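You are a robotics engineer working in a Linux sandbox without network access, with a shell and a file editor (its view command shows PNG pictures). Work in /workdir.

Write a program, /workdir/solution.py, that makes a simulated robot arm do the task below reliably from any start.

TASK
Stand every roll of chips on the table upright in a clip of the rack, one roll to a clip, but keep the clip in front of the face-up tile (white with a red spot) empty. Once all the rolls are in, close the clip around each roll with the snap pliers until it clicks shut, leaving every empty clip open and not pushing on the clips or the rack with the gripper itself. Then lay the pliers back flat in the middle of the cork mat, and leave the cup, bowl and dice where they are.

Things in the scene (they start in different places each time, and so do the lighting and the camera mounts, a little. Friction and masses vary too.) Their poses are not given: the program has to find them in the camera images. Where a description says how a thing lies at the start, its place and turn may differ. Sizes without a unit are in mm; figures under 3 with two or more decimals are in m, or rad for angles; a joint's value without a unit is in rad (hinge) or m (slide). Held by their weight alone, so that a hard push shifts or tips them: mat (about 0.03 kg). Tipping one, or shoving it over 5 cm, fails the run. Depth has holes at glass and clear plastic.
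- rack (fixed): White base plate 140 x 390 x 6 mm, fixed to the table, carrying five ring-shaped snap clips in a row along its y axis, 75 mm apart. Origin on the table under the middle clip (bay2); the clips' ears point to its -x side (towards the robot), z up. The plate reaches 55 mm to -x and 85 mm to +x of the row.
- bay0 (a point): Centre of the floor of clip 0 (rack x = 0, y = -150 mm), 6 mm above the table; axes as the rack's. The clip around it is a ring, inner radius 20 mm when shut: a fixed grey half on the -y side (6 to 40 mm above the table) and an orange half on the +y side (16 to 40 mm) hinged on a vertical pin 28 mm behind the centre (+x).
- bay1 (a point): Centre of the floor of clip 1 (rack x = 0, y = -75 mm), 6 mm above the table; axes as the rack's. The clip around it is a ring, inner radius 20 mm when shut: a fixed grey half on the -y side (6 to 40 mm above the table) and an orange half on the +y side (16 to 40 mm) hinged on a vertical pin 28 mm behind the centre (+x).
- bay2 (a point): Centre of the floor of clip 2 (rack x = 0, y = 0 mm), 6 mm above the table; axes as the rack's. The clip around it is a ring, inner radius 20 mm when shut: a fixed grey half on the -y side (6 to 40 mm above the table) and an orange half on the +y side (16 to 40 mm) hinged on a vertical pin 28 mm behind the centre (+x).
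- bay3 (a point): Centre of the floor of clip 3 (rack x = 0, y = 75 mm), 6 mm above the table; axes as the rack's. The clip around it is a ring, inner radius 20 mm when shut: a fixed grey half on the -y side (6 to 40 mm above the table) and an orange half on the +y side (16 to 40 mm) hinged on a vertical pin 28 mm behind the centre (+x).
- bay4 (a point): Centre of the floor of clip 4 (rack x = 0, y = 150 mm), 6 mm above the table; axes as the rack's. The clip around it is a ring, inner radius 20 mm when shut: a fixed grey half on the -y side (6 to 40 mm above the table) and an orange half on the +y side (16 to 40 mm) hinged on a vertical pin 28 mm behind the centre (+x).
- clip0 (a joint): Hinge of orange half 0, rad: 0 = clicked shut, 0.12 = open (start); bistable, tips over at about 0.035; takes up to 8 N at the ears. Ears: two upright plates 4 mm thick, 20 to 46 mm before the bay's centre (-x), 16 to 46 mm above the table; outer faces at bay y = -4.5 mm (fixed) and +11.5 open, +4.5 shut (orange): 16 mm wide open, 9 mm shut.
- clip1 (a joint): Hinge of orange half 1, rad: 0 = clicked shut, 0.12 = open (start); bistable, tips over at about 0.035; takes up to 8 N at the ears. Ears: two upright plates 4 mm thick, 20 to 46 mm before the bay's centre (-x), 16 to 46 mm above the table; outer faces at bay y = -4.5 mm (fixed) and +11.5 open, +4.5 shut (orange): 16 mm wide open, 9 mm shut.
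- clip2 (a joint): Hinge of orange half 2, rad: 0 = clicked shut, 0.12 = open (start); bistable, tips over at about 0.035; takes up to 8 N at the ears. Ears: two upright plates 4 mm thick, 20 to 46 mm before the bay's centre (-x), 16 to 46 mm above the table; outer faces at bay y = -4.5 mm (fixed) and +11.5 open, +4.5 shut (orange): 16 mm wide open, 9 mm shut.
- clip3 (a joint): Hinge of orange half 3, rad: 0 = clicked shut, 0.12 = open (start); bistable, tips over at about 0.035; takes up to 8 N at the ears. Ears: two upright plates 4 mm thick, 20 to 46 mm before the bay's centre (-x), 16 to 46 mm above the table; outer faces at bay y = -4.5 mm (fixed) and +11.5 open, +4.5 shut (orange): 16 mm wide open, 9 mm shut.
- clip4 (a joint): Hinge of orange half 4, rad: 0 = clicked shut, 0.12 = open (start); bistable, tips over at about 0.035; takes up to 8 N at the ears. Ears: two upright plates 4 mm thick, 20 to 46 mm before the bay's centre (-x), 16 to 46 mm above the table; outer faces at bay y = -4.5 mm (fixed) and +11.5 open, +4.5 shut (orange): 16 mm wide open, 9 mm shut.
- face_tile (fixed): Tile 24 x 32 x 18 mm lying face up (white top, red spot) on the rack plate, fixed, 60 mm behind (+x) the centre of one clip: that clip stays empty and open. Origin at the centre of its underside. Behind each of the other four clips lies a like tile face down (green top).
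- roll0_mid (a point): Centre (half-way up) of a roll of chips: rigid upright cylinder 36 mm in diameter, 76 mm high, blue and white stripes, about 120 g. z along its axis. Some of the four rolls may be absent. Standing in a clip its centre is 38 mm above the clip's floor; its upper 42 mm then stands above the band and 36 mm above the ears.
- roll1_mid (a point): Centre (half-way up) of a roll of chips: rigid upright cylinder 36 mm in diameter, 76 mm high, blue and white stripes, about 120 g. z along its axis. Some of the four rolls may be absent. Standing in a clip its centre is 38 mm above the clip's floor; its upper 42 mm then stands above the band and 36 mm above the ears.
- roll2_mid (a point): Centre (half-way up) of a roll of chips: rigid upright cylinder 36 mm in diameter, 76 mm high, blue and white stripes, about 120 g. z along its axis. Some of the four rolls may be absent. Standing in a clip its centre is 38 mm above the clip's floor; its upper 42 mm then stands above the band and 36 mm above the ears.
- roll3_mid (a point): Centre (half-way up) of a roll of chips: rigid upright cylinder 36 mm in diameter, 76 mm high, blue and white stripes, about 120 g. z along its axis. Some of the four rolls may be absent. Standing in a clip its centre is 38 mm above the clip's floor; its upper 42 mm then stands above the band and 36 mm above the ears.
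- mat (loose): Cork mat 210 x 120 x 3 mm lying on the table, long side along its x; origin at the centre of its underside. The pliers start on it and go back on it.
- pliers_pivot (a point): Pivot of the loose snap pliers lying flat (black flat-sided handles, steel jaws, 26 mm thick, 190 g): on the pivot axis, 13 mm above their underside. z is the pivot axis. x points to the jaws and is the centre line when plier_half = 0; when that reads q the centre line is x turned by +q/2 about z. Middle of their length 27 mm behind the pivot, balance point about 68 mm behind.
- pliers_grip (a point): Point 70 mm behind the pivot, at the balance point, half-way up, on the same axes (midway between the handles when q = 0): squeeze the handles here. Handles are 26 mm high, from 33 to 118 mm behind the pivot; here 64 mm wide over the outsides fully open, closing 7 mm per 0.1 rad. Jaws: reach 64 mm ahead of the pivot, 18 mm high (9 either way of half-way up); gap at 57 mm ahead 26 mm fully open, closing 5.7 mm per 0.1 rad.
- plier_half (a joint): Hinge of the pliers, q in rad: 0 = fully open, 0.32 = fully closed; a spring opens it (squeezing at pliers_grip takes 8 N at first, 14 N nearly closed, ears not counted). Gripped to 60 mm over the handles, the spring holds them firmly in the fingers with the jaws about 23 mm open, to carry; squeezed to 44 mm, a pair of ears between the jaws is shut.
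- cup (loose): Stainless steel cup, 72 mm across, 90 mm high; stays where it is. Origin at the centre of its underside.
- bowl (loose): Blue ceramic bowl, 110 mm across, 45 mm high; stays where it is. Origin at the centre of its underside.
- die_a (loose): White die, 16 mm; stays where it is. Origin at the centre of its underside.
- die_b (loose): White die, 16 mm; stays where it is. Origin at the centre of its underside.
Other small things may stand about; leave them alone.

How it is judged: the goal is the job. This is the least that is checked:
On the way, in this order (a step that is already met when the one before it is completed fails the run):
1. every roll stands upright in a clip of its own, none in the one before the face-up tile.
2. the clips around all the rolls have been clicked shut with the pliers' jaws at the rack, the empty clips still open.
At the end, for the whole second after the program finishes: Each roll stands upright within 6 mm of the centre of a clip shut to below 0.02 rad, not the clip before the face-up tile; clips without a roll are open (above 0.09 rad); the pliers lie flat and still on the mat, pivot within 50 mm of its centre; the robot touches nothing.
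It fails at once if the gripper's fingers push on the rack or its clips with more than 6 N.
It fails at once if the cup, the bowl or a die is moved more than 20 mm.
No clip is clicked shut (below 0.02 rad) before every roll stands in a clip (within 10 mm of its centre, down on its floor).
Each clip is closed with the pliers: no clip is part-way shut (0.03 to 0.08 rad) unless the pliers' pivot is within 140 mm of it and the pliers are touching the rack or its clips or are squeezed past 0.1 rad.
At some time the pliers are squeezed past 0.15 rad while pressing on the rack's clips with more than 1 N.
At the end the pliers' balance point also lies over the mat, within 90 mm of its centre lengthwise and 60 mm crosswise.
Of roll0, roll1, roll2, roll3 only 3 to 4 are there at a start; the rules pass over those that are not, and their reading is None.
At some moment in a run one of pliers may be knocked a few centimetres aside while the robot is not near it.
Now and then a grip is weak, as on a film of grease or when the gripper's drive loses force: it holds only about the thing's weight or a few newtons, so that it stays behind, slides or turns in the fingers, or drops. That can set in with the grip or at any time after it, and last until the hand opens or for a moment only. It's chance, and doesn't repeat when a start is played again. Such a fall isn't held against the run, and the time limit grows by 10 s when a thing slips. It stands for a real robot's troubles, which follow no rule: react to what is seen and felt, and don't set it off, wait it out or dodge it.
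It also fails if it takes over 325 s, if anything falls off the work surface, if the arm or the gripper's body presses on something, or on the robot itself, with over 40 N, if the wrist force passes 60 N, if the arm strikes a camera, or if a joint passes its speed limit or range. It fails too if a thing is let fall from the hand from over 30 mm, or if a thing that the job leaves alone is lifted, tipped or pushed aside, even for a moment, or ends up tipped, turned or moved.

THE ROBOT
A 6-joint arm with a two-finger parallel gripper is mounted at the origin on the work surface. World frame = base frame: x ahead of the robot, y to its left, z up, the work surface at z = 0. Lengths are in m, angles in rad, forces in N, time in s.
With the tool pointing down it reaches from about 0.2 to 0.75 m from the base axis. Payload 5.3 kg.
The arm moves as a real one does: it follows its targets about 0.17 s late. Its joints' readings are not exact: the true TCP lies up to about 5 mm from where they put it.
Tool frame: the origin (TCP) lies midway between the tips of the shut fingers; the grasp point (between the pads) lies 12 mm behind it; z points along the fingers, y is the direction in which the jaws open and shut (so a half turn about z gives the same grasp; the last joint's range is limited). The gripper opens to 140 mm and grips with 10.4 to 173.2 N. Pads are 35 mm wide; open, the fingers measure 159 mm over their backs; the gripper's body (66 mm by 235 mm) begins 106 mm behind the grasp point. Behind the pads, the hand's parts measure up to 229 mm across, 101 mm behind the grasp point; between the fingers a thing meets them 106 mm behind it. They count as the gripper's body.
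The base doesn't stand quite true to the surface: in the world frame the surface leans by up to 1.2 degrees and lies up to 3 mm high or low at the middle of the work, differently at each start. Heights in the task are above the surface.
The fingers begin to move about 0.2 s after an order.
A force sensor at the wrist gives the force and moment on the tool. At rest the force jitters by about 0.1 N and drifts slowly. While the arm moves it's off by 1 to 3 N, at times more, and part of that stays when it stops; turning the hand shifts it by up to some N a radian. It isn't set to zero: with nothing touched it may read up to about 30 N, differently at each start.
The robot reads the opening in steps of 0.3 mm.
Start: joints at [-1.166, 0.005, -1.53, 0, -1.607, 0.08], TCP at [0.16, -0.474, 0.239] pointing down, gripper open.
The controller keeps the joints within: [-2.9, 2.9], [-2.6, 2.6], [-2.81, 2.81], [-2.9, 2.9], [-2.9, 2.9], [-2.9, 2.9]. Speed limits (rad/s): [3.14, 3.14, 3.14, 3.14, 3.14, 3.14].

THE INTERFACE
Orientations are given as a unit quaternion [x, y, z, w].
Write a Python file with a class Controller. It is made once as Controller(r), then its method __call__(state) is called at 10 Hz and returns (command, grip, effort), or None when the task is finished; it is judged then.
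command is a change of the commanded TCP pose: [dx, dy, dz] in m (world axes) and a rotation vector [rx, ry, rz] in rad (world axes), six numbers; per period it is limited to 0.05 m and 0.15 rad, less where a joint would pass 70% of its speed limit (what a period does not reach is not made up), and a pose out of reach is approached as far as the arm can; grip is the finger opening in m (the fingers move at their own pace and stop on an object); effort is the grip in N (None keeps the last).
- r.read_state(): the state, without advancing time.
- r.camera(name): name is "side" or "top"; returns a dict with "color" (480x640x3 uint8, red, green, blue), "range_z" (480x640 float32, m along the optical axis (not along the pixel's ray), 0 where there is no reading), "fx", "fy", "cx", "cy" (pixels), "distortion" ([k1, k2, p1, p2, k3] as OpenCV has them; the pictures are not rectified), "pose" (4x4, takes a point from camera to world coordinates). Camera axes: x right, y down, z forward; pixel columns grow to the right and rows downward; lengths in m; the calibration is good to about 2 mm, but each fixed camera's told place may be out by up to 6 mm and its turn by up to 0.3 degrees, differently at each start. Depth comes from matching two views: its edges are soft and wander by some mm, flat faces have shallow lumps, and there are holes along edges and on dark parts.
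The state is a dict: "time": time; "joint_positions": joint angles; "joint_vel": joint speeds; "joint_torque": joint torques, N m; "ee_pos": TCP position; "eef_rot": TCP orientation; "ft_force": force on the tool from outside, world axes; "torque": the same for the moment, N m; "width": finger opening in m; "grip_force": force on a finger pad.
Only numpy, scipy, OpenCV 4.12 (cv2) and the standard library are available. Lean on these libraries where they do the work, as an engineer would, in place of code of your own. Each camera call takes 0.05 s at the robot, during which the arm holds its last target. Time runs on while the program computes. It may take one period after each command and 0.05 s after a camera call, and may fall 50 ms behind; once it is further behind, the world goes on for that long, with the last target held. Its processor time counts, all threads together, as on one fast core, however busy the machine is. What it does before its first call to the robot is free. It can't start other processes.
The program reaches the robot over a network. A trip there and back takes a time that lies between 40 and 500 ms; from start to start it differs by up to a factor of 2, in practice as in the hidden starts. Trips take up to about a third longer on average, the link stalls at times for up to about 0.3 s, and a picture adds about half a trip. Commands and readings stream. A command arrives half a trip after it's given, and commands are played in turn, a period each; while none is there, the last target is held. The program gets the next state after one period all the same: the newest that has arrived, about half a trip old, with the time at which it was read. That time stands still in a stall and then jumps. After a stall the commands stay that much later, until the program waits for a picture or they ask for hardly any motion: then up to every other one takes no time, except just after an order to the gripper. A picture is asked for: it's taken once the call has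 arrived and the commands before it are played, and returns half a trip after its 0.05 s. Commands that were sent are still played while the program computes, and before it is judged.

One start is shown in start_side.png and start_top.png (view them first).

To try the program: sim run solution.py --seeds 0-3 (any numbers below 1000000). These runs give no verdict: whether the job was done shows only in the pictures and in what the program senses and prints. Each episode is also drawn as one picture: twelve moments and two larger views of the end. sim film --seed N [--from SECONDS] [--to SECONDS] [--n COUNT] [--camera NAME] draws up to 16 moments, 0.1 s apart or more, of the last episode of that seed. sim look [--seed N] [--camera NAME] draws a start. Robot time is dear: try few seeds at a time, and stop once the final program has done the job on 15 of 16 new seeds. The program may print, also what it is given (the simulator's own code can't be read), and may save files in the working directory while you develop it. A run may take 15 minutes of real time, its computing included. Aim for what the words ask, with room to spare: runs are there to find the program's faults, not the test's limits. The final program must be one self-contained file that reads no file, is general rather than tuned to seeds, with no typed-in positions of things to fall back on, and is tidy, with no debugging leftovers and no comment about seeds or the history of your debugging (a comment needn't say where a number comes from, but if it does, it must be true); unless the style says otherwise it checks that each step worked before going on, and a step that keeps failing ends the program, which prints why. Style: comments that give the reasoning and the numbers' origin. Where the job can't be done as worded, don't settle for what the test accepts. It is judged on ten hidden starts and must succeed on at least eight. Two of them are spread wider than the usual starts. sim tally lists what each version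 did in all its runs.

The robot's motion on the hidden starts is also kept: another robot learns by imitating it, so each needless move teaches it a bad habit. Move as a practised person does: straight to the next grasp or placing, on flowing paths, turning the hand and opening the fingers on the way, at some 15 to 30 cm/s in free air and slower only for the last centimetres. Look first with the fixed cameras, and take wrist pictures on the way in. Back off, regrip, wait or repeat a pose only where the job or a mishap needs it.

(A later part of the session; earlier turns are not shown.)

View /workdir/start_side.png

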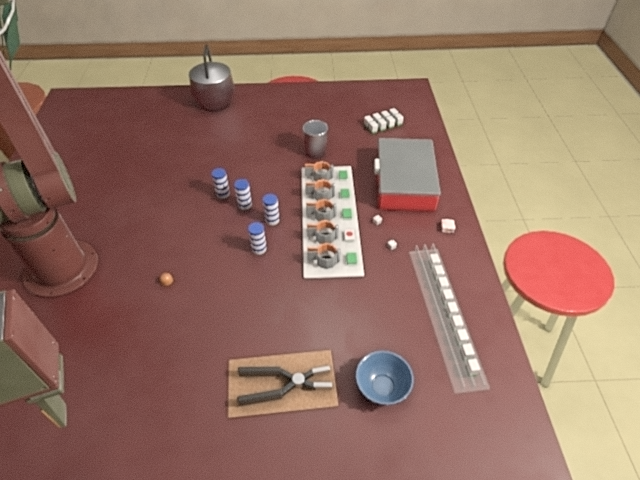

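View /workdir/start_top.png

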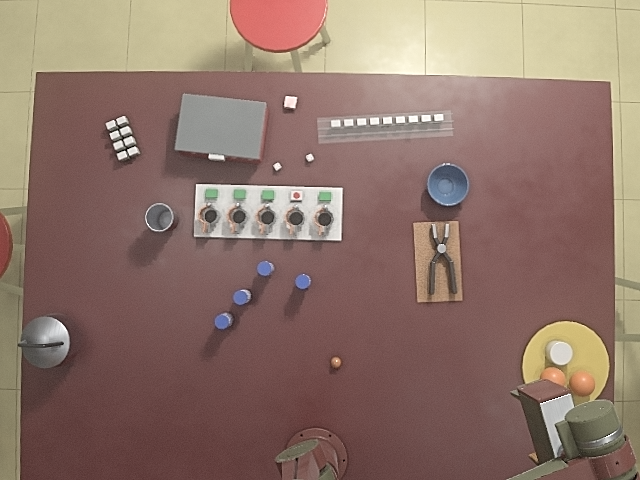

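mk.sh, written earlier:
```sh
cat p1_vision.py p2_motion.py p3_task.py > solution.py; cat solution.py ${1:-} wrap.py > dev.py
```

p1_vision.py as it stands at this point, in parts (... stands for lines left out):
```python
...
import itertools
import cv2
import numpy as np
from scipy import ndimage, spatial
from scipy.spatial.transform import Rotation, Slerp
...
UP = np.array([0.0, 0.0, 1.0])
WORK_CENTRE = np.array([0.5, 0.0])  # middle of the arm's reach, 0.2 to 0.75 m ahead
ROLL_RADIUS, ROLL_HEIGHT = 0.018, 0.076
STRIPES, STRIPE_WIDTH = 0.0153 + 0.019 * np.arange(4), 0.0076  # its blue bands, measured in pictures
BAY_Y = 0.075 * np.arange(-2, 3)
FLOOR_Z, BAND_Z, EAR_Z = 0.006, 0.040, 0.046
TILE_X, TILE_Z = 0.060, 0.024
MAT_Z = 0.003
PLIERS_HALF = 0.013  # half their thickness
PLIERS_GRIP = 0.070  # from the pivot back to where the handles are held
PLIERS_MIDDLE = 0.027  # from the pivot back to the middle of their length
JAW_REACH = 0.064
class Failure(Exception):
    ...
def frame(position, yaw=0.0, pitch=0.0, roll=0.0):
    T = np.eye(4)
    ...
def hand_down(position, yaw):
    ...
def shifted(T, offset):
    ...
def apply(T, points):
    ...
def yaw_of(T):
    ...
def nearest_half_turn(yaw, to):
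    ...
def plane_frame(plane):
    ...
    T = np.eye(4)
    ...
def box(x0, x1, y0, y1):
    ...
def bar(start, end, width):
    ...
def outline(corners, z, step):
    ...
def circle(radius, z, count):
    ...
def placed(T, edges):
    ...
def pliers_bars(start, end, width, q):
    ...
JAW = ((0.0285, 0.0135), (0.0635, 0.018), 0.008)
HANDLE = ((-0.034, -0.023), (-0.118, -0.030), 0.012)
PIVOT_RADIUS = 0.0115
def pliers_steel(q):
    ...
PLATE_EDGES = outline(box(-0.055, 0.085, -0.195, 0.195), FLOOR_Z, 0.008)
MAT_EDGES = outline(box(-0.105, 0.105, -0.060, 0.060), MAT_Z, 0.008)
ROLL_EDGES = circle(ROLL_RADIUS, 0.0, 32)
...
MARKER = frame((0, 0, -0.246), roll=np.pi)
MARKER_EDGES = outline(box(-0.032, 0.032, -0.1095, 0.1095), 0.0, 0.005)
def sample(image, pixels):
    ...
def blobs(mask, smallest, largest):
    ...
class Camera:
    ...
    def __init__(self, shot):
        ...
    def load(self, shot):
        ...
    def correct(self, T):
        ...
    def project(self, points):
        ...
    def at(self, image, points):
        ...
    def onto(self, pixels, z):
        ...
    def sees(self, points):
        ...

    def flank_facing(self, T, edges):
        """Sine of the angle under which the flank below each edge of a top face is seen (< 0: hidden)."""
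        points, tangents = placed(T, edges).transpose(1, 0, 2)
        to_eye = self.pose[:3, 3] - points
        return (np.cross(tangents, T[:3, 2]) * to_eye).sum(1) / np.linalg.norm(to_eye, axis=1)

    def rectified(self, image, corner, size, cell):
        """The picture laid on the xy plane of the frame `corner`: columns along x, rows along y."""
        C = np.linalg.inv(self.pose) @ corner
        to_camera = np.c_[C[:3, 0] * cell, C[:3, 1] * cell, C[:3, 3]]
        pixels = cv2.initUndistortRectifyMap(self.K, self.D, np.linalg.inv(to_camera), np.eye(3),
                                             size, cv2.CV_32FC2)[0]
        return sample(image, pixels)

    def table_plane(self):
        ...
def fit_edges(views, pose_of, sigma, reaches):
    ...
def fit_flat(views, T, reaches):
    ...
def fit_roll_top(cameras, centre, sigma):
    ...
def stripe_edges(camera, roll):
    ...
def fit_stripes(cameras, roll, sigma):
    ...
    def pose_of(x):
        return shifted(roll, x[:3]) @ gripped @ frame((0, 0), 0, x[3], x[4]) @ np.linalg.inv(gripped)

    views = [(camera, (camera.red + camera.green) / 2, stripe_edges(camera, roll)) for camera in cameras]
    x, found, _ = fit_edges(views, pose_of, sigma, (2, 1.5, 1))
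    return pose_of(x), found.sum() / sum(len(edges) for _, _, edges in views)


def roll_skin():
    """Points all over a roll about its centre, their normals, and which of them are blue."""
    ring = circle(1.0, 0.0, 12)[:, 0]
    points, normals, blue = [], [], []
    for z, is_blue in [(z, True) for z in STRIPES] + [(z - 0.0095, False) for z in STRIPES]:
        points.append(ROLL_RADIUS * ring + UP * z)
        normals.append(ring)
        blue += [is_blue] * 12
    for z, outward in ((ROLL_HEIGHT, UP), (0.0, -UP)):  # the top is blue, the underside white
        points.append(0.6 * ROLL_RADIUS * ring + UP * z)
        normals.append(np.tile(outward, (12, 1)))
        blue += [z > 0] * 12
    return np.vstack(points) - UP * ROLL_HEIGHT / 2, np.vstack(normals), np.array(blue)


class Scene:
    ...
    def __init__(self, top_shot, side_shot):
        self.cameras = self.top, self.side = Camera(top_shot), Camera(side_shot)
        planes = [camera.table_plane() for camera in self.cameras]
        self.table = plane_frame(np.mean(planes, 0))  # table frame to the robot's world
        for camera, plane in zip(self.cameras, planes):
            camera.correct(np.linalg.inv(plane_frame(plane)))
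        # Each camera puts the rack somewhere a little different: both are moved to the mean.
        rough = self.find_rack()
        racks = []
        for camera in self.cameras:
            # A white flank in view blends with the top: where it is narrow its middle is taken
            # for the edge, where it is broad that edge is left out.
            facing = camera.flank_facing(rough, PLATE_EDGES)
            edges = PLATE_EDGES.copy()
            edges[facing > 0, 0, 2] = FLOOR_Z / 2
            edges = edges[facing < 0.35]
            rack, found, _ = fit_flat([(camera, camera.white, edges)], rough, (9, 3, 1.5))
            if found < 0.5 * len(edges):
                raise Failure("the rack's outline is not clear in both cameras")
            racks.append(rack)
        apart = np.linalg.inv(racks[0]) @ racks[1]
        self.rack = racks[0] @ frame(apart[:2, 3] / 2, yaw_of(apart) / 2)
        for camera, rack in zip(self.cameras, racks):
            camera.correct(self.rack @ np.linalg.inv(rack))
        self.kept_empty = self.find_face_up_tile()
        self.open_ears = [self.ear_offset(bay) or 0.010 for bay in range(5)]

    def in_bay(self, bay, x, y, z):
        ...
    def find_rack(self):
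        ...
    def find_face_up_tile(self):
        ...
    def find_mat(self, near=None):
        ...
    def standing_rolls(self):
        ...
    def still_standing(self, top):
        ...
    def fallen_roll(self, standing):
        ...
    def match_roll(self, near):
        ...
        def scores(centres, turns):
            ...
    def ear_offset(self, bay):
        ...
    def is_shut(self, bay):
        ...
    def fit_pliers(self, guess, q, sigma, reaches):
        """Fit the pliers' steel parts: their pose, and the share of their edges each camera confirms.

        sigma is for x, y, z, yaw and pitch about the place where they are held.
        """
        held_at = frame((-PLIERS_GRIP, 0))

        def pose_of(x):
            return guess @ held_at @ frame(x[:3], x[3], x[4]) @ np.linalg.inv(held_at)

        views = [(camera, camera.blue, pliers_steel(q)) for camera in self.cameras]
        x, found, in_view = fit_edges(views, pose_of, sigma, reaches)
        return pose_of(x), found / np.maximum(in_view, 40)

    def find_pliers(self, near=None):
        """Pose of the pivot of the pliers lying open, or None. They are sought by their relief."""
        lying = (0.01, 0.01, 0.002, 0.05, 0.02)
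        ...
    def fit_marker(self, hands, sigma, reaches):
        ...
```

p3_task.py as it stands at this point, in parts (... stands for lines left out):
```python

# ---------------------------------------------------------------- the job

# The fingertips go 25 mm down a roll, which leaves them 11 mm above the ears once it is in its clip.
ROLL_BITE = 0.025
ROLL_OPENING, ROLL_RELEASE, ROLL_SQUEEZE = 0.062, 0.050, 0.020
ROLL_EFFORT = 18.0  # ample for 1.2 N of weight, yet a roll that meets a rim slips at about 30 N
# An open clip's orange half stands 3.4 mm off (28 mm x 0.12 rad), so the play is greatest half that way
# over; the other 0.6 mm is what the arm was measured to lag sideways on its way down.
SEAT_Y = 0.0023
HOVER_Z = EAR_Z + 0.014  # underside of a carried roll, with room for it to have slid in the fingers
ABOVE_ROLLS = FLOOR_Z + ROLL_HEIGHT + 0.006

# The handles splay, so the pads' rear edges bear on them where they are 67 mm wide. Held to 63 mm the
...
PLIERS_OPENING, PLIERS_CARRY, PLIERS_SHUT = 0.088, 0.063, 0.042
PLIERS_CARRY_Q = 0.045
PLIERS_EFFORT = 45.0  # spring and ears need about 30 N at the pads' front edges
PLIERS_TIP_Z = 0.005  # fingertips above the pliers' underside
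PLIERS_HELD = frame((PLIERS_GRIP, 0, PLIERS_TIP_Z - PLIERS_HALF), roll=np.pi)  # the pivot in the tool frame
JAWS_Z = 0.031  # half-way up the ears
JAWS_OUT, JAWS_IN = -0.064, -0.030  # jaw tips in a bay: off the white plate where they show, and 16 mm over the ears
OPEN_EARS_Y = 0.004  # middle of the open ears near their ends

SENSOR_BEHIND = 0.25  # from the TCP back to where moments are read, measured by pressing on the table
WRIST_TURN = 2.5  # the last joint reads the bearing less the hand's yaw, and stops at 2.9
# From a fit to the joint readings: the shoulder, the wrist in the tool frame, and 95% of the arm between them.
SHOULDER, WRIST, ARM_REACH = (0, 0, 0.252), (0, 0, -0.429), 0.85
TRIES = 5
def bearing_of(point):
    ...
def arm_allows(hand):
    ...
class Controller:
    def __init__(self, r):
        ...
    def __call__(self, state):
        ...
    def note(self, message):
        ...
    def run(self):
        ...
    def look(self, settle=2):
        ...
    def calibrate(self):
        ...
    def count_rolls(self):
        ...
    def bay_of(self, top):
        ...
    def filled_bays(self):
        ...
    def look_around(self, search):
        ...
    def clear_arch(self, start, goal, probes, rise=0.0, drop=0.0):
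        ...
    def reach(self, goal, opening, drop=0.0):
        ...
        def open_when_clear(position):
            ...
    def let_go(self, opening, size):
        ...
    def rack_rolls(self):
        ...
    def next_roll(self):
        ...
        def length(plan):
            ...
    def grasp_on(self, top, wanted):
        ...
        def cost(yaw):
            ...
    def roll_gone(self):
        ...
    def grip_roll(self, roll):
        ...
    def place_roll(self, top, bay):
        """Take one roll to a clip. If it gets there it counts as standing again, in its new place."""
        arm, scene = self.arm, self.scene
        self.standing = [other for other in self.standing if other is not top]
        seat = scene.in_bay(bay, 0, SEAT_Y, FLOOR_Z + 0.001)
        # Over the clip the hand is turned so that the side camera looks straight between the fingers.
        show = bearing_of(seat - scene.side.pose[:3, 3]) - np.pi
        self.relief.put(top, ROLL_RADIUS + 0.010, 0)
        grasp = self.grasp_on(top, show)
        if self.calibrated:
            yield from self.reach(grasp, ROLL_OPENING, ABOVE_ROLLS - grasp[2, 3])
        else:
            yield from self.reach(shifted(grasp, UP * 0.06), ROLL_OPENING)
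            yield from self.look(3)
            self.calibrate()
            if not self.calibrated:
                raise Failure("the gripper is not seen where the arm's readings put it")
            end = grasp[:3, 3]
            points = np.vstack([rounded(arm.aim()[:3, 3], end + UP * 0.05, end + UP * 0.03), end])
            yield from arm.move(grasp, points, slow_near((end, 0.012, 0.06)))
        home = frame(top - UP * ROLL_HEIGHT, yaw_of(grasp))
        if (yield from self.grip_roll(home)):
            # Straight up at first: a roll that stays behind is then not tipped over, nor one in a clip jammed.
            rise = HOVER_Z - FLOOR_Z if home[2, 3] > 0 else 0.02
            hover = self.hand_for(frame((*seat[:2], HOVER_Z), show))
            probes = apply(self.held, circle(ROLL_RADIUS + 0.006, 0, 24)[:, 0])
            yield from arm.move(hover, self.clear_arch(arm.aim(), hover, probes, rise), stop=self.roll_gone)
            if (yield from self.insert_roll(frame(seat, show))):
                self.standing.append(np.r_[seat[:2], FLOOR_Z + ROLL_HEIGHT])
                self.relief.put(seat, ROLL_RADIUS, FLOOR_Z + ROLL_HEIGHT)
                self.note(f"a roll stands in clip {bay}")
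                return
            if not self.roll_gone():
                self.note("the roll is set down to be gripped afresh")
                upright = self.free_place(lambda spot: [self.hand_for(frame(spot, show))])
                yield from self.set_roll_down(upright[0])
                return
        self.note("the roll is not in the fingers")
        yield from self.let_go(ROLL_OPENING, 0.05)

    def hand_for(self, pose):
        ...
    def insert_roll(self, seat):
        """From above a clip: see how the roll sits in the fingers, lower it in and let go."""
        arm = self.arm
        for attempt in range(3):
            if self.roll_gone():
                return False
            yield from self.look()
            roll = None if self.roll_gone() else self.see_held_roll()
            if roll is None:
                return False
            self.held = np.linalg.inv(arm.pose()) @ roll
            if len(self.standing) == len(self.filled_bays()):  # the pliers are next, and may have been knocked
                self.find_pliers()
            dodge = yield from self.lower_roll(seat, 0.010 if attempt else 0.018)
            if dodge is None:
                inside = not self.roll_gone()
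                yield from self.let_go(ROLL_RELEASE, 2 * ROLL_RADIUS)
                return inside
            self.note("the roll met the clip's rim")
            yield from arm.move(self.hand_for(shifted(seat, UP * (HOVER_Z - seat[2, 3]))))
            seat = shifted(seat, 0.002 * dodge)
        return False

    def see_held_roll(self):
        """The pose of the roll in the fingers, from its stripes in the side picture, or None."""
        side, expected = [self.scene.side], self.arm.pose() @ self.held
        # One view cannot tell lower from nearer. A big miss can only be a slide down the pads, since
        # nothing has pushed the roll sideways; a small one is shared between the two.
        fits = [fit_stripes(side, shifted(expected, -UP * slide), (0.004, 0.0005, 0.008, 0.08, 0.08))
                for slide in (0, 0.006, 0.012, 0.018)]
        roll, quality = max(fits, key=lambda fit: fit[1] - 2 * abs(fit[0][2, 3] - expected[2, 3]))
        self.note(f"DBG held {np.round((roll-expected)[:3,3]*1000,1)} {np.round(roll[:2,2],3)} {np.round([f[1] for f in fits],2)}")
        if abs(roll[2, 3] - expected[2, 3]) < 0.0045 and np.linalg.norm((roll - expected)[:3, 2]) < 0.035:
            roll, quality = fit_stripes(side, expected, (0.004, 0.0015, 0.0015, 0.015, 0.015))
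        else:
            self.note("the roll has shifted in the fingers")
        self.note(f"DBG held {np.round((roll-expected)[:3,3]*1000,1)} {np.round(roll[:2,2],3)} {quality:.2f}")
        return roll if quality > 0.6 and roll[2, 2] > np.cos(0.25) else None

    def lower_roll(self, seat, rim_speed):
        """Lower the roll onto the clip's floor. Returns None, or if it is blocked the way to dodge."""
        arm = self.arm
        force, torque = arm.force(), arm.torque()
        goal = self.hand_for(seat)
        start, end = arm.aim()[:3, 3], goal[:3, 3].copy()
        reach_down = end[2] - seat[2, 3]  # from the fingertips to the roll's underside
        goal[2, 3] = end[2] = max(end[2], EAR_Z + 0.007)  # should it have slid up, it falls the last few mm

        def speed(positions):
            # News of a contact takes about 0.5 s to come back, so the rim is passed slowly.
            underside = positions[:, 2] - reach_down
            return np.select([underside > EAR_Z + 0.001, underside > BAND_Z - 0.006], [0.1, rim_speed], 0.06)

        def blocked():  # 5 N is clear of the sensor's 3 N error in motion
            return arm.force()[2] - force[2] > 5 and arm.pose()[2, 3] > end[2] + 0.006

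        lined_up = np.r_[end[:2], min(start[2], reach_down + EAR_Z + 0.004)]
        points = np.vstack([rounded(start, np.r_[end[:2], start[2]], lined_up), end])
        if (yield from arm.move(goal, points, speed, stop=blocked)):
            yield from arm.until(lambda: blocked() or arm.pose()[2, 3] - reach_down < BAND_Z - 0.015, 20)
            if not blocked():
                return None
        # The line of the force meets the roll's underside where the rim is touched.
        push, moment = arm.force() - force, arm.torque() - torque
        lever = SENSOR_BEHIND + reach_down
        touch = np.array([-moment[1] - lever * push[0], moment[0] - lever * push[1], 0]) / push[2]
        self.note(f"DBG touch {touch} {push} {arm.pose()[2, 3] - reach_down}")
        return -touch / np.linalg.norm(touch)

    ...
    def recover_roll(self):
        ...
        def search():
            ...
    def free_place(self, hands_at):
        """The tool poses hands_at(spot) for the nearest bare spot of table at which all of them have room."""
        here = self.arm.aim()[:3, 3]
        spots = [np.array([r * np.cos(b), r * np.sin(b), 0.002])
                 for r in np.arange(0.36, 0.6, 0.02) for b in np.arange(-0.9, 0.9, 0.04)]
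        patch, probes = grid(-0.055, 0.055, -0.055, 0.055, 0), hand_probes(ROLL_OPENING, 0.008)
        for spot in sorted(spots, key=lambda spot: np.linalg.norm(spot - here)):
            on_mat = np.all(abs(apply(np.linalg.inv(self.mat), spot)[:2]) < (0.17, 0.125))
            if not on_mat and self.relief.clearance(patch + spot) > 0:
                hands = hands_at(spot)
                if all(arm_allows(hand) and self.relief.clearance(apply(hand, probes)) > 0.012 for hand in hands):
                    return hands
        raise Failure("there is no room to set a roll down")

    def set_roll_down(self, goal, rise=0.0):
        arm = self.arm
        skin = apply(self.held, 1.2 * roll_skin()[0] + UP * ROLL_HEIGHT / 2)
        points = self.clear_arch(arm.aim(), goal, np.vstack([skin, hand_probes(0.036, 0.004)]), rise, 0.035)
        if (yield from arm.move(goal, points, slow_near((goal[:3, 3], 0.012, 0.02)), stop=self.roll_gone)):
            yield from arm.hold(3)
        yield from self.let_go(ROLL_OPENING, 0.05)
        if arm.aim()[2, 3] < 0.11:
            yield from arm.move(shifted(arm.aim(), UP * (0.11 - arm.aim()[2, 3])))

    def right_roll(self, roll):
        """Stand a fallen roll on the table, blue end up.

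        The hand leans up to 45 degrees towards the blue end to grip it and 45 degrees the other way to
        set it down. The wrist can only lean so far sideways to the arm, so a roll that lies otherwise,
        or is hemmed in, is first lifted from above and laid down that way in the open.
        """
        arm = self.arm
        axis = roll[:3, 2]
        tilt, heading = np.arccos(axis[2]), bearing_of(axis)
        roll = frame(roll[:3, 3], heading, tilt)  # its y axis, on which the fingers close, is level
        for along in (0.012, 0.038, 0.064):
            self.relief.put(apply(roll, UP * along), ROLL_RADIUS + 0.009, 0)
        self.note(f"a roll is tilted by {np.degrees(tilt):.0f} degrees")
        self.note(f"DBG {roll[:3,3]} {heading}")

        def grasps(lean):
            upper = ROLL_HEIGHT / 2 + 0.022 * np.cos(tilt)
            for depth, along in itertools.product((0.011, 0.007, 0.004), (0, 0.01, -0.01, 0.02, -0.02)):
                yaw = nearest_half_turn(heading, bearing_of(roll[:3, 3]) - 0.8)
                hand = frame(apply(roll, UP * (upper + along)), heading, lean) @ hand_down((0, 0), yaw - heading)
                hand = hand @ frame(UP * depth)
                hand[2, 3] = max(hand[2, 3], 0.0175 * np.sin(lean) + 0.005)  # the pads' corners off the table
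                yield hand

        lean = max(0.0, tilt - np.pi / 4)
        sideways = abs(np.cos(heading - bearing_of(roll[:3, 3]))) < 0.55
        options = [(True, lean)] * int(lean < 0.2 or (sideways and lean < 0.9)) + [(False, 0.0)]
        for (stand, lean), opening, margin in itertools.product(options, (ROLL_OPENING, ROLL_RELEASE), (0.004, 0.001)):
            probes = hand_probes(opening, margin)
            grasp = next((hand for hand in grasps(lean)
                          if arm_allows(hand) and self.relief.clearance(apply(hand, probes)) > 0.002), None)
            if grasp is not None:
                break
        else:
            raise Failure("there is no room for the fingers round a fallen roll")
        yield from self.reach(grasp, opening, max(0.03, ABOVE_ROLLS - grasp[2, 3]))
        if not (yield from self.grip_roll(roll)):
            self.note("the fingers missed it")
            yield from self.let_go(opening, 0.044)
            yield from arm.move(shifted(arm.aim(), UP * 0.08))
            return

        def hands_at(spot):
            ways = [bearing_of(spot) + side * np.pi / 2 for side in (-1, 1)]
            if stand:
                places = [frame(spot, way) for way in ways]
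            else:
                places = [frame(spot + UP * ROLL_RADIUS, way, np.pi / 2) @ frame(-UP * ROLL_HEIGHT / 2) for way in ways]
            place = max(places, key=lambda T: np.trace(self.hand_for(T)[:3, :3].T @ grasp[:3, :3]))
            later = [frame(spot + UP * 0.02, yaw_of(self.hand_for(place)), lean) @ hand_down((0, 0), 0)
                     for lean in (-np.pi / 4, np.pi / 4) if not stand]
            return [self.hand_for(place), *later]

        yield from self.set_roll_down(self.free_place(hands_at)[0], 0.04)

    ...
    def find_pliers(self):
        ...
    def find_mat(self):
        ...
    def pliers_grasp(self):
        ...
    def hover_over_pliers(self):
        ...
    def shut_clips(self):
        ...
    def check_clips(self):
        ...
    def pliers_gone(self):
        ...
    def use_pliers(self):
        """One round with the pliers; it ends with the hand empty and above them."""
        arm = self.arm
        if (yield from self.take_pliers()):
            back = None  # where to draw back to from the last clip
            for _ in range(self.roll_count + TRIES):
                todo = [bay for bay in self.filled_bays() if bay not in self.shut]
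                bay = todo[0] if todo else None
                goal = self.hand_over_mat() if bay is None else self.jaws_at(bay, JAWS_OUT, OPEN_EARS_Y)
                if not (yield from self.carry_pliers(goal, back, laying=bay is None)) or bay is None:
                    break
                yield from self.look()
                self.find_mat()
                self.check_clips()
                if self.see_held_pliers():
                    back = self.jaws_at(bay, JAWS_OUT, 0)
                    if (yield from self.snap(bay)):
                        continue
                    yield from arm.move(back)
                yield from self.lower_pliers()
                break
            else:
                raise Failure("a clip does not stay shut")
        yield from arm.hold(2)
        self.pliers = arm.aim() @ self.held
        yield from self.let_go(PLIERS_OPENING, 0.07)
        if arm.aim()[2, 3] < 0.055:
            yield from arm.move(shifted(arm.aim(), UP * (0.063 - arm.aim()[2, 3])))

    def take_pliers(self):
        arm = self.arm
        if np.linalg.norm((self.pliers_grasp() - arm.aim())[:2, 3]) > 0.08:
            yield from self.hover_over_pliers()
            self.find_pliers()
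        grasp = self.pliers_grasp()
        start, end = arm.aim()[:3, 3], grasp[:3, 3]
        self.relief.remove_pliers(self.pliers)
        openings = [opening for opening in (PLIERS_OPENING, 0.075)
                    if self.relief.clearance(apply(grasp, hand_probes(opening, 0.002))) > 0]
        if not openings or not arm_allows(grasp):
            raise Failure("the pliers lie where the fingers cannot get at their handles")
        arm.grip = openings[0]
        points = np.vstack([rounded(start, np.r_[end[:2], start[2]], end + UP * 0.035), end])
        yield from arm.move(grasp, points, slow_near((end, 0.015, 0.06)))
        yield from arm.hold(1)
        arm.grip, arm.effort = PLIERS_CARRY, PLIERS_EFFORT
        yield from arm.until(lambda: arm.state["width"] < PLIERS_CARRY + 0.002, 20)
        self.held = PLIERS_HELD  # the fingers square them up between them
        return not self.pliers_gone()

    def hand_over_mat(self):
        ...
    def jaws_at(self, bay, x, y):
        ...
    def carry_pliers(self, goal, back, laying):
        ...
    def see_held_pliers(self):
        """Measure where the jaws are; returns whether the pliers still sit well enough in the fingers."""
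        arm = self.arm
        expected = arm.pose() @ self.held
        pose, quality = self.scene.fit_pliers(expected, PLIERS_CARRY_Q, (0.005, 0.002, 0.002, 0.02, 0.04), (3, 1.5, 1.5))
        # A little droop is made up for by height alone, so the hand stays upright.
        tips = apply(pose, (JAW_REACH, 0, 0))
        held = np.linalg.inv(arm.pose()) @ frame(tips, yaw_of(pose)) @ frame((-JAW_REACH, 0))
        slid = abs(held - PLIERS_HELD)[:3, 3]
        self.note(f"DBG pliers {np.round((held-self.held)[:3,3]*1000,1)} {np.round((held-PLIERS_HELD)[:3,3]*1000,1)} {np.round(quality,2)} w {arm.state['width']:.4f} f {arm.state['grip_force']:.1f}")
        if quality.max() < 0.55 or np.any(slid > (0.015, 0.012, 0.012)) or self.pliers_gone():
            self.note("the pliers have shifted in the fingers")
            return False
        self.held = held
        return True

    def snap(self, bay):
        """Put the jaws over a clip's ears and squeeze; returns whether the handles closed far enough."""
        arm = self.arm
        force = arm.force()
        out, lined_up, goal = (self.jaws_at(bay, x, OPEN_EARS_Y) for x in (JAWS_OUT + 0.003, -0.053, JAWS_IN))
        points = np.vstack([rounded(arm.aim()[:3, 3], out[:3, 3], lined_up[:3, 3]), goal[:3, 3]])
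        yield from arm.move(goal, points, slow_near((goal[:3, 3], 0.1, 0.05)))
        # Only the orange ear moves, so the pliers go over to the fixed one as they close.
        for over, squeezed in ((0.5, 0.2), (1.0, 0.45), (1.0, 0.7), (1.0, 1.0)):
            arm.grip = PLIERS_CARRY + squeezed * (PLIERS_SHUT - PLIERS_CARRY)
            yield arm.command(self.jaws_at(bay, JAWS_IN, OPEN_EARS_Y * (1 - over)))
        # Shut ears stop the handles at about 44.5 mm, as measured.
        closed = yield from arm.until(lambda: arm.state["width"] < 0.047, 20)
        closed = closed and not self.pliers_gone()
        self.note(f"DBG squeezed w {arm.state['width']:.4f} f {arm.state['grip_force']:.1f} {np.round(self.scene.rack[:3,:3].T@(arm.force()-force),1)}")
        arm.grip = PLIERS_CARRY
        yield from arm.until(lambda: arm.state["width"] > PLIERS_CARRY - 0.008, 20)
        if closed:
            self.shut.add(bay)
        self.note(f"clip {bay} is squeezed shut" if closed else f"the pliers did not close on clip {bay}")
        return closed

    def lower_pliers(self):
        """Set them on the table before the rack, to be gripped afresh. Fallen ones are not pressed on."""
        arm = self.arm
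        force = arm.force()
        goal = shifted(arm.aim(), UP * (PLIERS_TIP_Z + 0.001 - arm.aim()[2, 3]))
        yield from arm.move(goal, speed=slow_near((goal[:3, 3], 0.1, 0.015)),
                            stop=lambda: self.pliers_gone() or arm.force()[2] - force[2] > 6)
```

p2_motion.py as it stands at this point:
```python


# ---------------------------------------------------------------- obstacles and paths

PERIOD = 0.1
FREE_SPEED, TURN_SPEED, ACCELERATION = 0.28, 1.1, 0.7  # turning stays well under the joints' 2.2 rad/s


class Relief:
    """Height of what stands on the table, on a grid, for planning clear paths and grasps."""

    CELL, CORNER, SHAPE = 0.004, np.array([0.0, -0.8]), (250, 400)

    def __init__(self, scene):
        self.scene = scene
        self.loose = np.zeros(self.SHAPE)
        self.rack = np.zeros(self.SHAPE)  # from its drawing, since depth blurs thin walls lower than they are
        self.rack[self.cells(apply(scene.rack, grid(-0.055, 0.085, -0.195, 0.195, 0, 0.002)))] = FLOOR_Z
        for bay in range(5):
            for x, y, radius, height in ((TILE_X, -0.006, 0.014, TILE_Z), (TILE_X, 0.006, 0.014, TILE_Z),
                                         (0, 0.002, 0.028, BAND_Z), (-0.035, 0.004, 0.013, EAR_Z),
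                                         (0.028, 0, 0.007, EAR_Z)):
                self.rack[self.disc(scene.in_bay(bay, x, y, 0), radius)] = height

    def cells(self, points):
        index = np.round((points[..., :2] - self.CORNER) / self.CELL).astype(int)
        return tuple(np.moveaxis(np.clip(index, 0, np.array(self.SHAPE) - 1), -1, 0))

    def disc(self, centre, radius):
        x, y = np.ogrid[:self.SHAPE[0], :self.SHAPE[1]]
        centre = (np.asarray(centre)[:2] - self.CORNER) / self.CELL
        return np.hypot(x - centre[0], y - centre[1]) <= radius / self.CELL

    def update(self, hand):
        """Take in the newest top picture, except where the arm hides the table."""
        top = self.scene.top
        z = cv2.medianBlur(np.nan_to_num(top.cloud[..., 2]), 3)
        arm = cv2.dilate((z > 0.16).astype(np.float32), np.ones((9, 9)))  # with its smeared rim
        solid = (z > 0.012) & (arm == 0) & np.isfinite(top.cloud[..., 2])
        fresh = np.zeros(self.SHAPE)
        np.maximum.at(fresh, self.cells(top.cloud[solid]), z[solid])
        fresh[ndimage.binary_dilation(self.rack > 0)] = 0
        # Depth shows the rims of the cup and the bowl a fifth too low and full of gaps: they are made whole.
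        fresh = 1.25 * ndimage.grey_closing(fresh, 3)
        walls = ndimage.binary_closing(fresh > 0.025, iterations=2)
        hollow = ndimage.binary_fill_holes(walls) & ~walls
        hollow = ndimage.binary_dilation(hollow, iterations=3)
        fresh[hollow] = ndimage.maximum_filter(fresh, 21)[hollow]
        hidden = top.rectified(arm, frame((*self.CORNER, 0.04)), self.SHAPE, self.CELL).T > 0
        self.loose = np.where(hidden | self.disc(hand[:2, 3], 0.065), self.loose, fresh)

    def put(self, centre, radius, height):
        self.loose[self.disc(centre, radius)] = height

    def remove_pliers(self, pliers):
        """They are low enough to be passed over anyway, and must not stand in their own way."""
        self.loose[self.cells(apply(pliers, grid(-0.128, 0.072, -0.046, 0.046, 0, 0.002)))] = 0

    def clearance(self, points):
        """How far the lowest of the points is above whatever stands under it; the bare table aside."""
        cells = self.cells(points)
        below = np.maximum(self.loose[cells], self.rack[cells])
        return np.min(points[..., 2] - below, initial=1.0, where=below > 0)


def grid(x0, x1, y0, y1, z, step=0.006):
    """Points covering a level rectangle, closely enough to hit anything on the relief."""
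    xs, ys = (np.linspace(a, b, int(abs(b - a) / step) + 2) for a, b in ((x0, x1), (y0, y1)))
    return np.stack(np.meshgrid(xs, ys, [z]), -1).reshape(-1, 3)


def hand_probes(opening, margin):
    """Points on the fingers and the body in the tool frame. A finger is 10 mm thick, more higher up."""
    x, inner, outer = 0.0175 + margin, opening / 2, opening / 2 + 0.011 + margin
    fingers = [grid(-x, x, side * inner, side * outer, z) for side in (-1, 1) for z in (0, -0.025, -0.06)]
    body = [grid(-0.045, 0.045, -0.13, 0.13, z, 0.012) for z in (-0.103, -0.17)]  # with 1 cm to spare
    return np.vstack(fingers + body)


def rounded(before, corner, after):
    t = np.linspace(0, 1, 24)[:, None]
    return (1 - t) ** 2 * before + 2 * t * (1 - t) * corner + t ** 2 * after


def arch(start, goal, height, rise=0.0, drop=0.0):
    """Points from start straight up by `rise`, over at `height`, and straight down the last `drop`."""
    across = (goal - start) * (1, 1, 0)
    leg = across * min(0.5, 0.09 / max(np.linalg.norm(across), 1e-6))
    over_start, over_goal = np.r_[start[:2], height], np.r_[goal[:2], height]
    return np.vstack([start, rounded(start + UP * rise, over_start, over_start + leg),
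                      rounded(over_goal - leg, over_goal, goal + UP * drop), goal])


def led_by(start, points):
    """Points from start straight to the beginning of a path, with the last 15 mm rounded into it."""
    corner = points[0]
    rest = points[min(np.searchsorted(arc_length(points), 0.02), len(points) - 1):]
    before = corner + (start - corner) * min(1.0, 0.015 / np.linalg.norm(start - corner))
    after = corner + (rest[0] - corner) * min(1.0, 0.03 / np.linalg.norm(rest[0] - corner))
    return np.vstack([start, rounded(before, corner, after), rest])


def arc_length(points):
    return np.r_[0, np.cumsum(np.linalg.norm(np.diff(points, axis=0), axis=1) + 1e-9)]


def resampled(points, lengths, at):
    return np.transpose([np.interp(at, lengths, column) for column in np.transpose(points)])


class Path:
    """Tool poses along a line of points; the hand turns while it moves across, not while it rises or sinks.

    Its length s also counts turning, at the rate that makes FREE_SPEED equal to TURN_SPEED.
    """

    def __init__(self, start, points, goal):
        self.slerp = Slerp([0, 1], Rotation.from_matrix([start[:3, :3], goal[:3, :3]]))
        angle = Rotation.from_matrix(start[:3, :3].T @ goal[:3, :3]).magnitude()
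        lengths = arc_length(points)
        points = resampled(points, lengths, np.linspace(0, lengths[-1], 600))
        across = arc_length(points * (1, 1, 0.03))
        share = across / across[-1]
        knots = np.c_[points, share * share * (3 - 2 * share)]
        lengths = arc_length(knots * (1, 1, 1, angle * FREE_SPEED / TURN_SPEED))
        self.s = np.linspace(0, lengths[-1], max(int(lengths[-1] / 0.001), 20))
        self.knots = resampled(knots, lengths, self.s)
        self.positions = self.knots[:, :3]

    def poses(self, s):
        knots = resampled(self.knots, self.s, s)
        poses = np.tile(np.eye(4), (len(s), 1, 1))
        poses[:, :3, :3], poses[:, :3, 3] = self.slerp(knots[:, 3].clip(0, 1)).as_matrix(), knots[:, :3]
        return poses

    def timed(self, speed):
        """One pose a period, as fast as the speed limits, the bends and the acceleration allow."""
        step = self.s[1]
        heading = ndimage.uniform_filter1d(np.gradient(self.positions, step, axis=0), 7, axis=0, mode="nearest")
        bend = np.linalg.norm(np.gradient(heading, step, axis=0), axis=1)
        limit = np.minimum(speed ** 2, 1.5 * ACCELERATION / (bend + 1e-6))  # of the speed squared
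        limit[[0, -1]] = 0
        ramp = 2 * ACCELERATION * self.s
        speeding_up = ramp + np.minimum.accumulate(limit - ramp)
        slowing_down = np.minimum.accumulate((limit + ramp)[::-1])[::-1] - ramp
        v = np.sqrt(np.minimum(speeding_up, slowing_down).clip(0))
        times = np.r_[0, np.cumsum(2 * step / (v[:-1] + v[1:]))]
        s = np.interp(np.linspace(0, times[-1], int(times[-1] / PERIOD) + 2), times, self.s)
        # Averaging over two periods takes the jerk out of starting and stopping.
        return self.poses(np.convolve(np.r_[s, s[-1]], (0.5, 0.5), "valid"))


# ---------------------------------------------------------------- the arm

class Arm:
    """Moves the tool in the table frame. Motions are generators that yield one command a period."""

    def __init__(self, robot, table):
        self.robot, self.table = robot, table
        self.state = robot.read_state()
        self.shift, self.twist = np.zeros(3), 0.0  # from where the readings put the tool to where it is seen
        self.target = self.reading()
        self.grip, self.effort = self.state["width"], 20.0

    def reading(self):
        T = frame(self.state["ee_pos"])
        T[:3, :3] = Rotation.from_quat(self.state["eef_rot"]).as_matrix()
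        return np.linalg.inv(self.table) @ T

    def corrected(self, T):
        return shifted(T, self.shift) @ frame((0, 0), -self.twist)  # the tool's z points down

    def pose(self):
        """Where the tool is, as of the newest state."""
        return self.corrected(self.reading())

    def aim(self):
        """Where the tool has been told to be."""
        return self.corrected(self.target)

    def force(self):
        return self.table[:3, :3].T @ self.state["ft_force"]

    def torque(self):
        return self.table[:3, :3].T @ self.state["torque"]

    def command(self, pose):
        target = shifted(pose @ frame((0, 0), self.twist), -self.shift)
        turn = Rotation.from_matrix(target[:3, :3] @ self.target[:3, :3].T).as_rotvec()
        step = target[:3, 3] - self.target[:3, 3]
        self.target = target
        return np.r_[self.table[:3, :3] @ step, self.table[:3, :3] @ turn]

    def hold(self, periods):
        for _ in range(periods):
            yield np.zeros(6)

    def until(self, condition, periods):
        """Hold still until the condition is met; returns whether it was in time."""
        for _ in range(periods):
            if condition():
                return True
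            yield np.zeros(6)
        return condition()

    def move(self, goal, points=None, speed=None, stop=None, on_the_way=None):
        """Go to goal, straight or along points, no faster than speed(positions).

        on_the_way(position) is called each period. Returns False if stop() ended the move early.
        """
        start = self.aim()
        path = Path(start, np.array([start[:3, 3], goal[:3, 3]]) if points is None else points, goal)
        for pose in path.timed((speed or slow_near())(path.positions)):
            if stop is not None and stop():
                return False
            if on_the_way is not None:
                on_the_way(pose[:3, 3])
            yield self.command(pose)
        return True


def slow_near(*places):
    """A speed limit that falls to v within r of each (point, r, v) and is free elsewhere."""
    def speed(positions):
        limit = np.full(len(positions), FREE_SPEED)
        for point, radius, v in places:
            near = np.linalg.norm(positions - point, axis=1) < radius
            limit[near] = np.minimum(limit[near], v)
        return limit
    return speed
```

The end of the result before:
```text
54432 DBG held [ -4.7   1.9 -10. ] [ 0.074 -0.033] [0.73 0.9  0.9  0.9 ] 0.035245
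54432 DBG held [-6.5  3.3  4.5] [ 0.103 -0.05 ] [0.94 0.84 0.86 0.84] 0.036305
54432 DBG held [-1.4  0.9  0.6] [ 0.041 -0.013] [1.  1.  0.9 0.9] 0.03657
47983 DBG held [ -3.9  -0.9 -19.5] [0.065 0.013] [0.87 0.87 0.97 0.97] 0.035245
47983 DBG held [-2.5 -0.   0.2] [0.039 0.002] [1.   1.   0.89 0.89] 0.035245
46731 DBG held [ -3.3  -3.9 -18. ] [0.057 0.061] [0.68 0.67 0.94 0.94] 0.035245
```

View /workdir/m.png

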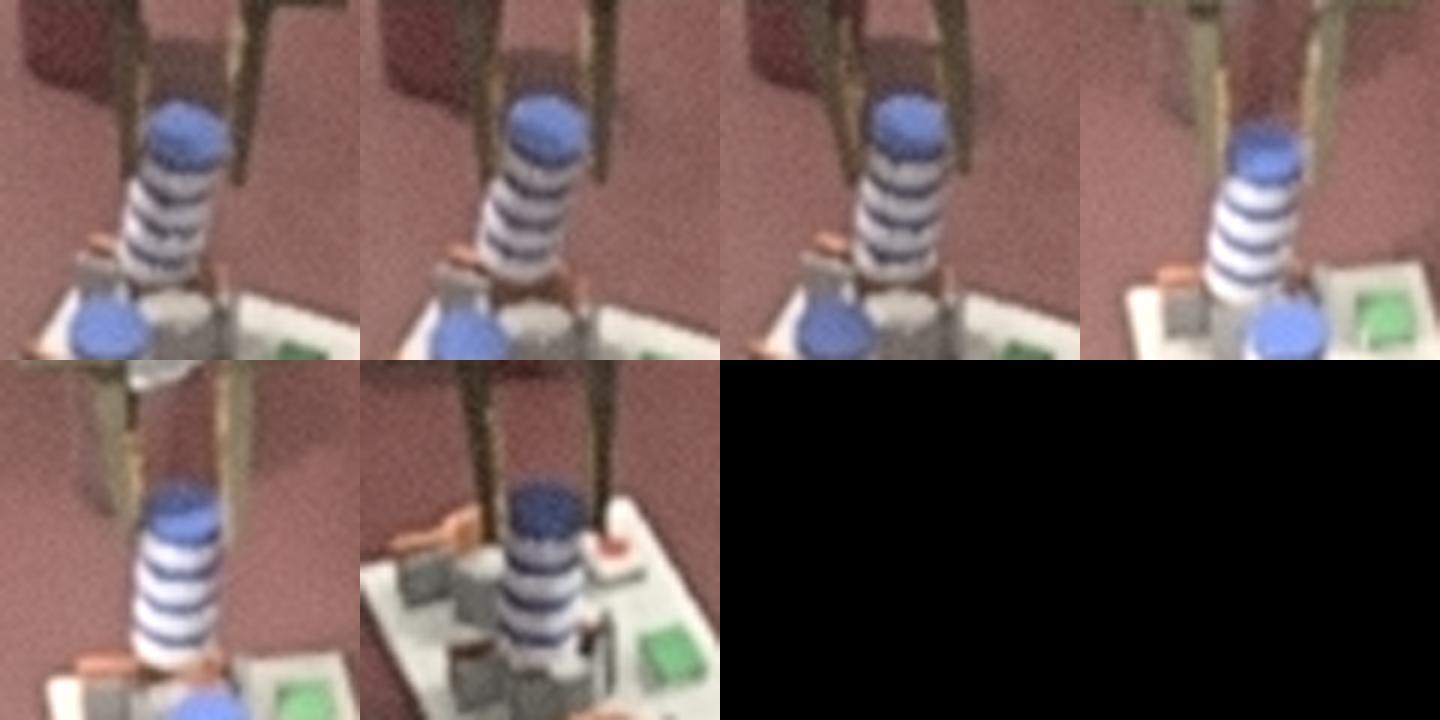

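```bash
cd /workdir; python3 - <<'E'
s=open('p1_vision.py').read()
s=s.replace('''        views = [(camera, camera.blue, pliers_steel(q)) for camera in self.cameras]
''','''        views = [(camera, camera.blue, camera.top_edges(guess, pliers_steel(q), 0.018)) for camera in self.cameras]
''')
s=s.replace("found / np.maximum(in_view, 40)","found / np.maximum(in_view, 30)")
a=s.index("            # A white flank in view blends");b=s.index("            rack, found, _ = fit_flat")
s=s[:a]+"            edges = camera.top_edges(rough, PLATE_EDGES, FLOOR_Z)\n"+s[b:]
s=s.replace('''    def rectified(self''','''    def top_edges(self, T, edges, thickness):
        """The edges of a bright top face as this camera shows them.

        A flank in view blends with the top: where it is narrow its middle is taken for the edge,
        where it is broad that edge is left out.
        """
        facing = self.flank_facing(T, edges)
        edges = edges.copy()
        edges[facing > 0, 0, 2] -= thickness / 2
        return edges[facing < 0.35]

    def rectified(self''')
s=s.replace('''def roll_skin():''','''def range_miss(camera, roll):
    """How much farther along the line of sight depth puts a roll than the given pose does."""
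    facing = stripe_edges(camera, roll)[:, 0]
    eye = apply(np.linalg.inv(roll), camera.pose[:3, 3])
    front = apply(roll, facing[facing[:, :2] @ eye[:2] > 0.9 * ROLL_RADIUS * np.linalg.norm(eye[:2])])
    misses = camera.at(camera.depth, front) - (front - camera.pose[:3, 3]) @ camera.pose[:3, 2]
    return np.median(misses) - 0.002  # soft depth was measured to put a roll 2 mm too far, give or take 2


def roll_skin():''')
open('p1_vision.py','w').write(s)

s=open('p3_task.py').read()
a=s.index("    def see_held_roll");b=s.index("    def lower_roll")
s=s[:a]+'''    def see_held_roll(self):
        """Measure the roll in the fingers by its stripes; returns whether it sits well enough to go in."""
        side, hand = self.scene.side, self.arm.pose()
        expected = hand @ self.held
        # The stripes repeat every 19 mm, so the fit is started at several heights.
        fits = [fit_stripes([side], shifted(expected, -UP * slide), (0.004, 0.0005, 0.008, 0.08, 0.08))
                for slide in (0, 0.006, 0.012, 0.018)]
        roll, quality = max(fits, key=lambda fit: fit[1] - 2 * abs(fit[0][2, 3] - expected[2, 3]))
        slide, tilt = expected[2, 3] - roll[2, 3], np.linalg.norm((roll - expected)[:3, 2])
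        farther = range_miss(side, roll)
        self.note(f"DBG held {np.round((roll-expected)[:3,3]*1000,1)} {np.round(roll[:2,2],3)} {np.round([f[1] for f in fits],2)} {farther*1000:.1f}")
        if abs(slide) < 0.005 and tilt < 0.04:
            # One view cannot tell lower from nearer, so a small miss is shared between the two.
            roll, quality = fit_stripes([side], expected, (0.004, 0.0015, 0.0015, 0.015, 0.015))
        elif quality > 0.6:
            # After a slip the roll may also have moved along the pads, which only depth can tell.
            self.note("the roll has shifted in the fingers")
            sight = roll[:3, 3] - side.pose[:3, 3]
            roll = shifted(roll, 0.6 * farther * sight / np.linalg.norm(sight))
        if quality > 0.6:
            self.held = np.linalg.inv(hand) @ roll
        return quality > 0.6 and slide < HOVER_Z - EAR_Z and tilt < 0.05 and abs(farther) < 0.01

'''+s[b:]
s=s.replace('''            roll = None if self.roll_gone() else self.see_held_roll()
            if roll is None:
                return False
            self.held = np.linalg.inv(arm.pose()) @ roll
''','''            if self.roll_gone() or not self.see_held_roll():
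                return False
''')
s=s.replace("yield from self.set_roll_down(upright[0])","yield from self.set_roll_down(upright[0], 0.015)")
a=s.index("    def set_roll_down");b=s.index("    def right_roll")
s=s[:a]+'''    def set_roll_down(self, goal, rise):
        """Carry the roll to a bare spot and feel for the table, since its place in the fingers is unsure."""
        arm = self.arm
        fingers = hand_probes(2 * ROLL_RADIUS, 0.002)
        skin = apply(self.held, 1.2 * roll_skin()[0] + UP * ROLL_HEIGHT / 2)
        above = shifted(goal, UP * 0.008)
        points = self.clear_arch(arm.aim(), above, np.vstack([skin, fingers]), rise, 0.03)
        if (yield from arm.move(above, points, slow_near((above[:3, 3], 0.01, 0.04)), stop=self.roll_gone)):
            arm.effort = GENTLE_EFFORT
            force = arm.force()
            lowest = shifted(goal, -UP * min(0.006, apply(goal, fingers)[:, 2].min() - 0.002))
            yield from arm.move(lowest, speed=slow_near((goal[:3, 3], 0.1, 0.008)),
                                stop=lambda: arm.force()[2] - force[2] > 4)
        yield from self.let_go(ROLL_OPENING, 0.05)
        if arm.aim()[2, 3] < 0.11:
            yield from arm.move(shifted(arm.aim(), UP * (0.11 - arm.aim()[2, 3])))

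'''+s[b:]
s=s.replace("r * np.sin(b), 0.002])","r * np.sin(b), 0.0])")
s=s.replace("# An open clip's orange","GENTLE_EFFORT = 10.4  # the least there is: lets a roll settle flat as it is set down\n# An open clip's orange")
s=s.replace("OPEN_EARS_Y = 0.004  # middle of the open ears near their ends","OPEN_EARS_Y = 0.0033  # middle of the open ears, -4.5 to 11.5 mm, a hair towards the one that cannot give")
a=s.index("        # A little droop is made up");b=s.index("        self.note(f\"DBG pliers")
s=s[:a]+'''        tips = apply(pose, (JAW_REACH, 0, 0))
        square = arm.pose() @ PLIERS_HELD
        slid = abs(apply(np.linalg.inv(square), tips) - (JAW_REACH, 0, 0))
        # Only the tips' place matters, and their height only roughly: it is measured to about 4 mm, and the
        # jaws have 6 mm to spare on the ears. So the hand is shifted, never turned.
        miss = tips - apply(square, (JAW_REACH, 0, 0))
        miss[2] -= np.clip(miss[2], -0.005, 0.005)
        held = np.linalg.inv(arm.pose()) @ shifted(square, miss)
'''+s[b:]
s=s.replace("{np.round((held-PLIERS_HELD)[:3,3]*1000,1)}","{np.round((apply(np.linalg.inv(square), tips) - (JAW_REACH, 0, 0))*1000,1)}")
a=s.index("            back = None  # where to draw");b=s.index("        yield from arm.hold(2)\n        self.pliers = arm.aim()")
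s=s[:a]+"            yield from self.snap_all()\n"+s[b:]
s=s.replace('''    def take_pliers(self):''','''    def snap_all(self):
        """Shut the open ones of the filled clips and lay the pliers on the mat; returns early on a slip."""
        back = None  # where to draw back to from the last clip
        closed = True
        for _ in range(self.roll_count + TRIES):
            todo = [bay for bay in self.filled_bays() if bay not in self.shut]
            if not todo:
                yield from self.carry_pliers(self.hand_over_mat(), back, laying=True)
                return
            bay = todo[0]
            if not (yield from self.carry_pliers(self.jaws_at(bay, JAWS_OUT, OPEN_EARS_Y), back, laying=False)):
                return
            yield from self.look()
            self.find_mat()
            self.check_clips()
            if not self.see_held_pliers():
                return  # they have sunk onto the table or hang just over it: lowering could jam them
            if not closed:  # the grip was too weak to squeeze: set them down here, to be gripped afresh
                goal = shifted(self.arm.aim(), UP * (PLIERS_TIP_Z + 0.003 - self.arm.aim()[2, 3]))
                yield from self.arm.move(goal, speed=slow_near((goal[:3, 3], 0.1, 0.03)))
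                return
            closed = yield from self.snap(bay)
            back = self.jaws_at(bay, JAWS_OUT, 0)
        raise Failure("a clip does not stay shut")

    def take_pliers(self):''')
s=s[:s.index("\n    def lower_pliers")]
s=s.replace("OPEN_EARS_Y * (1 - over))","OPEN_EARS_Y * (1 - over) - 0.0005 * over)")
s=s.replace("# Only the orange ear moves, so the pliers go over to the fixed one as they close.","# Only the orange ear moves, so the pliers go over as they close, to just past the bay's middle.")
open('p3_task.py','w').write(s)

s=open('p2_motion.py').read()
s=s.replace('''    before = corner + (start - corner) * min(1.0, 0.015 / np.linalg.norm(start - corner))
    after = corner + (rest[0] - corner) * min(1.0, 0.03 / np.linalg.norm(rest[0] - corner))
''','''    before = corner + (start - corner) * 0.015 / max(0.015, np.linalg.norm(start - corner))
    after = corner + (rest[0] - corner) * 0.03 / max(0.03, np.linalg.norm(rest[0] - corner))
''')
open('p2_motion.py','w').write(s)
E
sed -i 's/s._open=2;/s._open=2+2*(k%2==0 or s.scene.rack[0,3]*1e4%2<1);/; s/%4$/%4 if 0 else int(s.scene.mat[0,3]*500)%4/' hook_drop.py; grep -n "k=int" hook_drop.py
sh mk.sh hook_drop.py; sim run dev.py --seeds 10-13 | grep -v "DBG \(ears\)"
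```

```text
10:        c,g,e=o; a=s.arm.aim()[:3,3]; k=int(s.scene.top.K[0,0]*0+abs(s.scene.rack[1,3])*1e5)%4 if 0 else int(s.scene.mat[0,3]*500)%4
seed 10: ran (2.39 s, 0.34 s of it while the program computed)
  peaks (forces smoothed over 0.04 s; joint_speed as a share of its limit): {'wrist_N': 0.06, 'joint_speed': 0.0}
  printed:
       0.8 s  3 rolls; clip 2 stays empty
    Traceback (most recent call last):
      File "/workdir/dev.py", line 1471, in __call__
        try: o=super().__call__(st)
               ~~~~~~~~~~~~~~~~^^^^
      File "/workdir/dev.py", line 1447, in __call__
        c,g,e=o; a=s.arm.aim()[:3,3]; k=int(s.scene.top.K[0,0]*0+abs(s.scene.rack[1,3])*1e5)%4 if 0 else int(s.scene.mat[0,3]*500)%4
                                                                                                             ^^^^^^^^^^^
    AttributeError: 'Scene' object has no attribute 'mat'
    
    saved 54432
seed 11: ran (2.5 s, 0.34 s of it while the program computed)
  peaks (forces smoothed over 0.04 s; joint_speed as a share of its limit): {'wrist_N': 0.04, 'joint_speed': 0.0}
  printed:
       0.9 s  4 rolls; clip 1 stays empty
    Traceback (most recent call last):
      File "/workdir/dev.py", line 1471, in __call__
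        try: o=super().__call__(st)
               ~~~~~~~~~~~~~~~~^^^^
      File "/workdir/dev.py", line 1447, in __call__
        c,g,e=o; a=s.arm.aim()[:3,3]; k=int(s.scene.top.K[0,0]*0+abs(s.scene.rack[1,3])*1e5)%4 if 0 else int(s.scene.mat[0,3]*500)%4
                                                                                                             ^^^^^^^^^^^
    AttributeError: 'Scene' object has no attribute 'mat'
    
    saved 47983
seed 12: ran (2.53 s, 0.38 s of it while the program computed)
  peaks (forces smoothed over 0.04 s; joint_speed as a share of its limit): {'wrist_N': 0.04, 'joint_speed': 0.0}
  printed:
       0.9 s  4 rolls; clip 0 stays empty
    Traceback (most recent call last):
      File "/workdir/dev.py", line 1471, in __call__
        try: o=super().__call__(st)
               ~~~~~~~~~~~~~~~~^^^^
      File "/workdir/dev.py", line 1447, in __call__
        c,g,e=o; a=s.arm.aim()[:3,3]; k=int(s.scene.top.K[0,0]*0+abs(s.scene.rack[1,3])*1e5)%4 if 0 else int(s.scene.mat[0,3]*500)%4
                                                                                                             ^^^^^^^^^^^
    AttributeError: 'Scene' object has no attribute 'mat'
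    
    saved 48397
seed 13: ran (2.43 s, 0.37 s of it while the program computed)
  peaks (forces smoothed over 0.04 s; joint_speed as a share of its limit): {'wrist_N': 0.04, 'joint_speed': 0.0}
  printed:
       0.8 s  4 rolls; clip 3 stays empty
    Traceback (most recent call last):
      File "/workdir/dev.py", line 1471, in __call__
        try: o=super().__call__(st)
               ~~~~~~~~~~~~~~~~^^^^
      File "/workdir/dev.py", line 1447, in __call__
        c,g,e=o; a=s.arm.aim()[:3,3]; k=int(s.scene.top.K[0,0]*0+abs(s.scene.rack[1,3])*1e5)%4 if 0 else int(s.scene.mat[0,3]*500)%4
                                                                                                             ^^^^^^^^^^^
    AttributeError: 'Scene' object has no attribute 'mat'
    
    saved 53855
4 run
```

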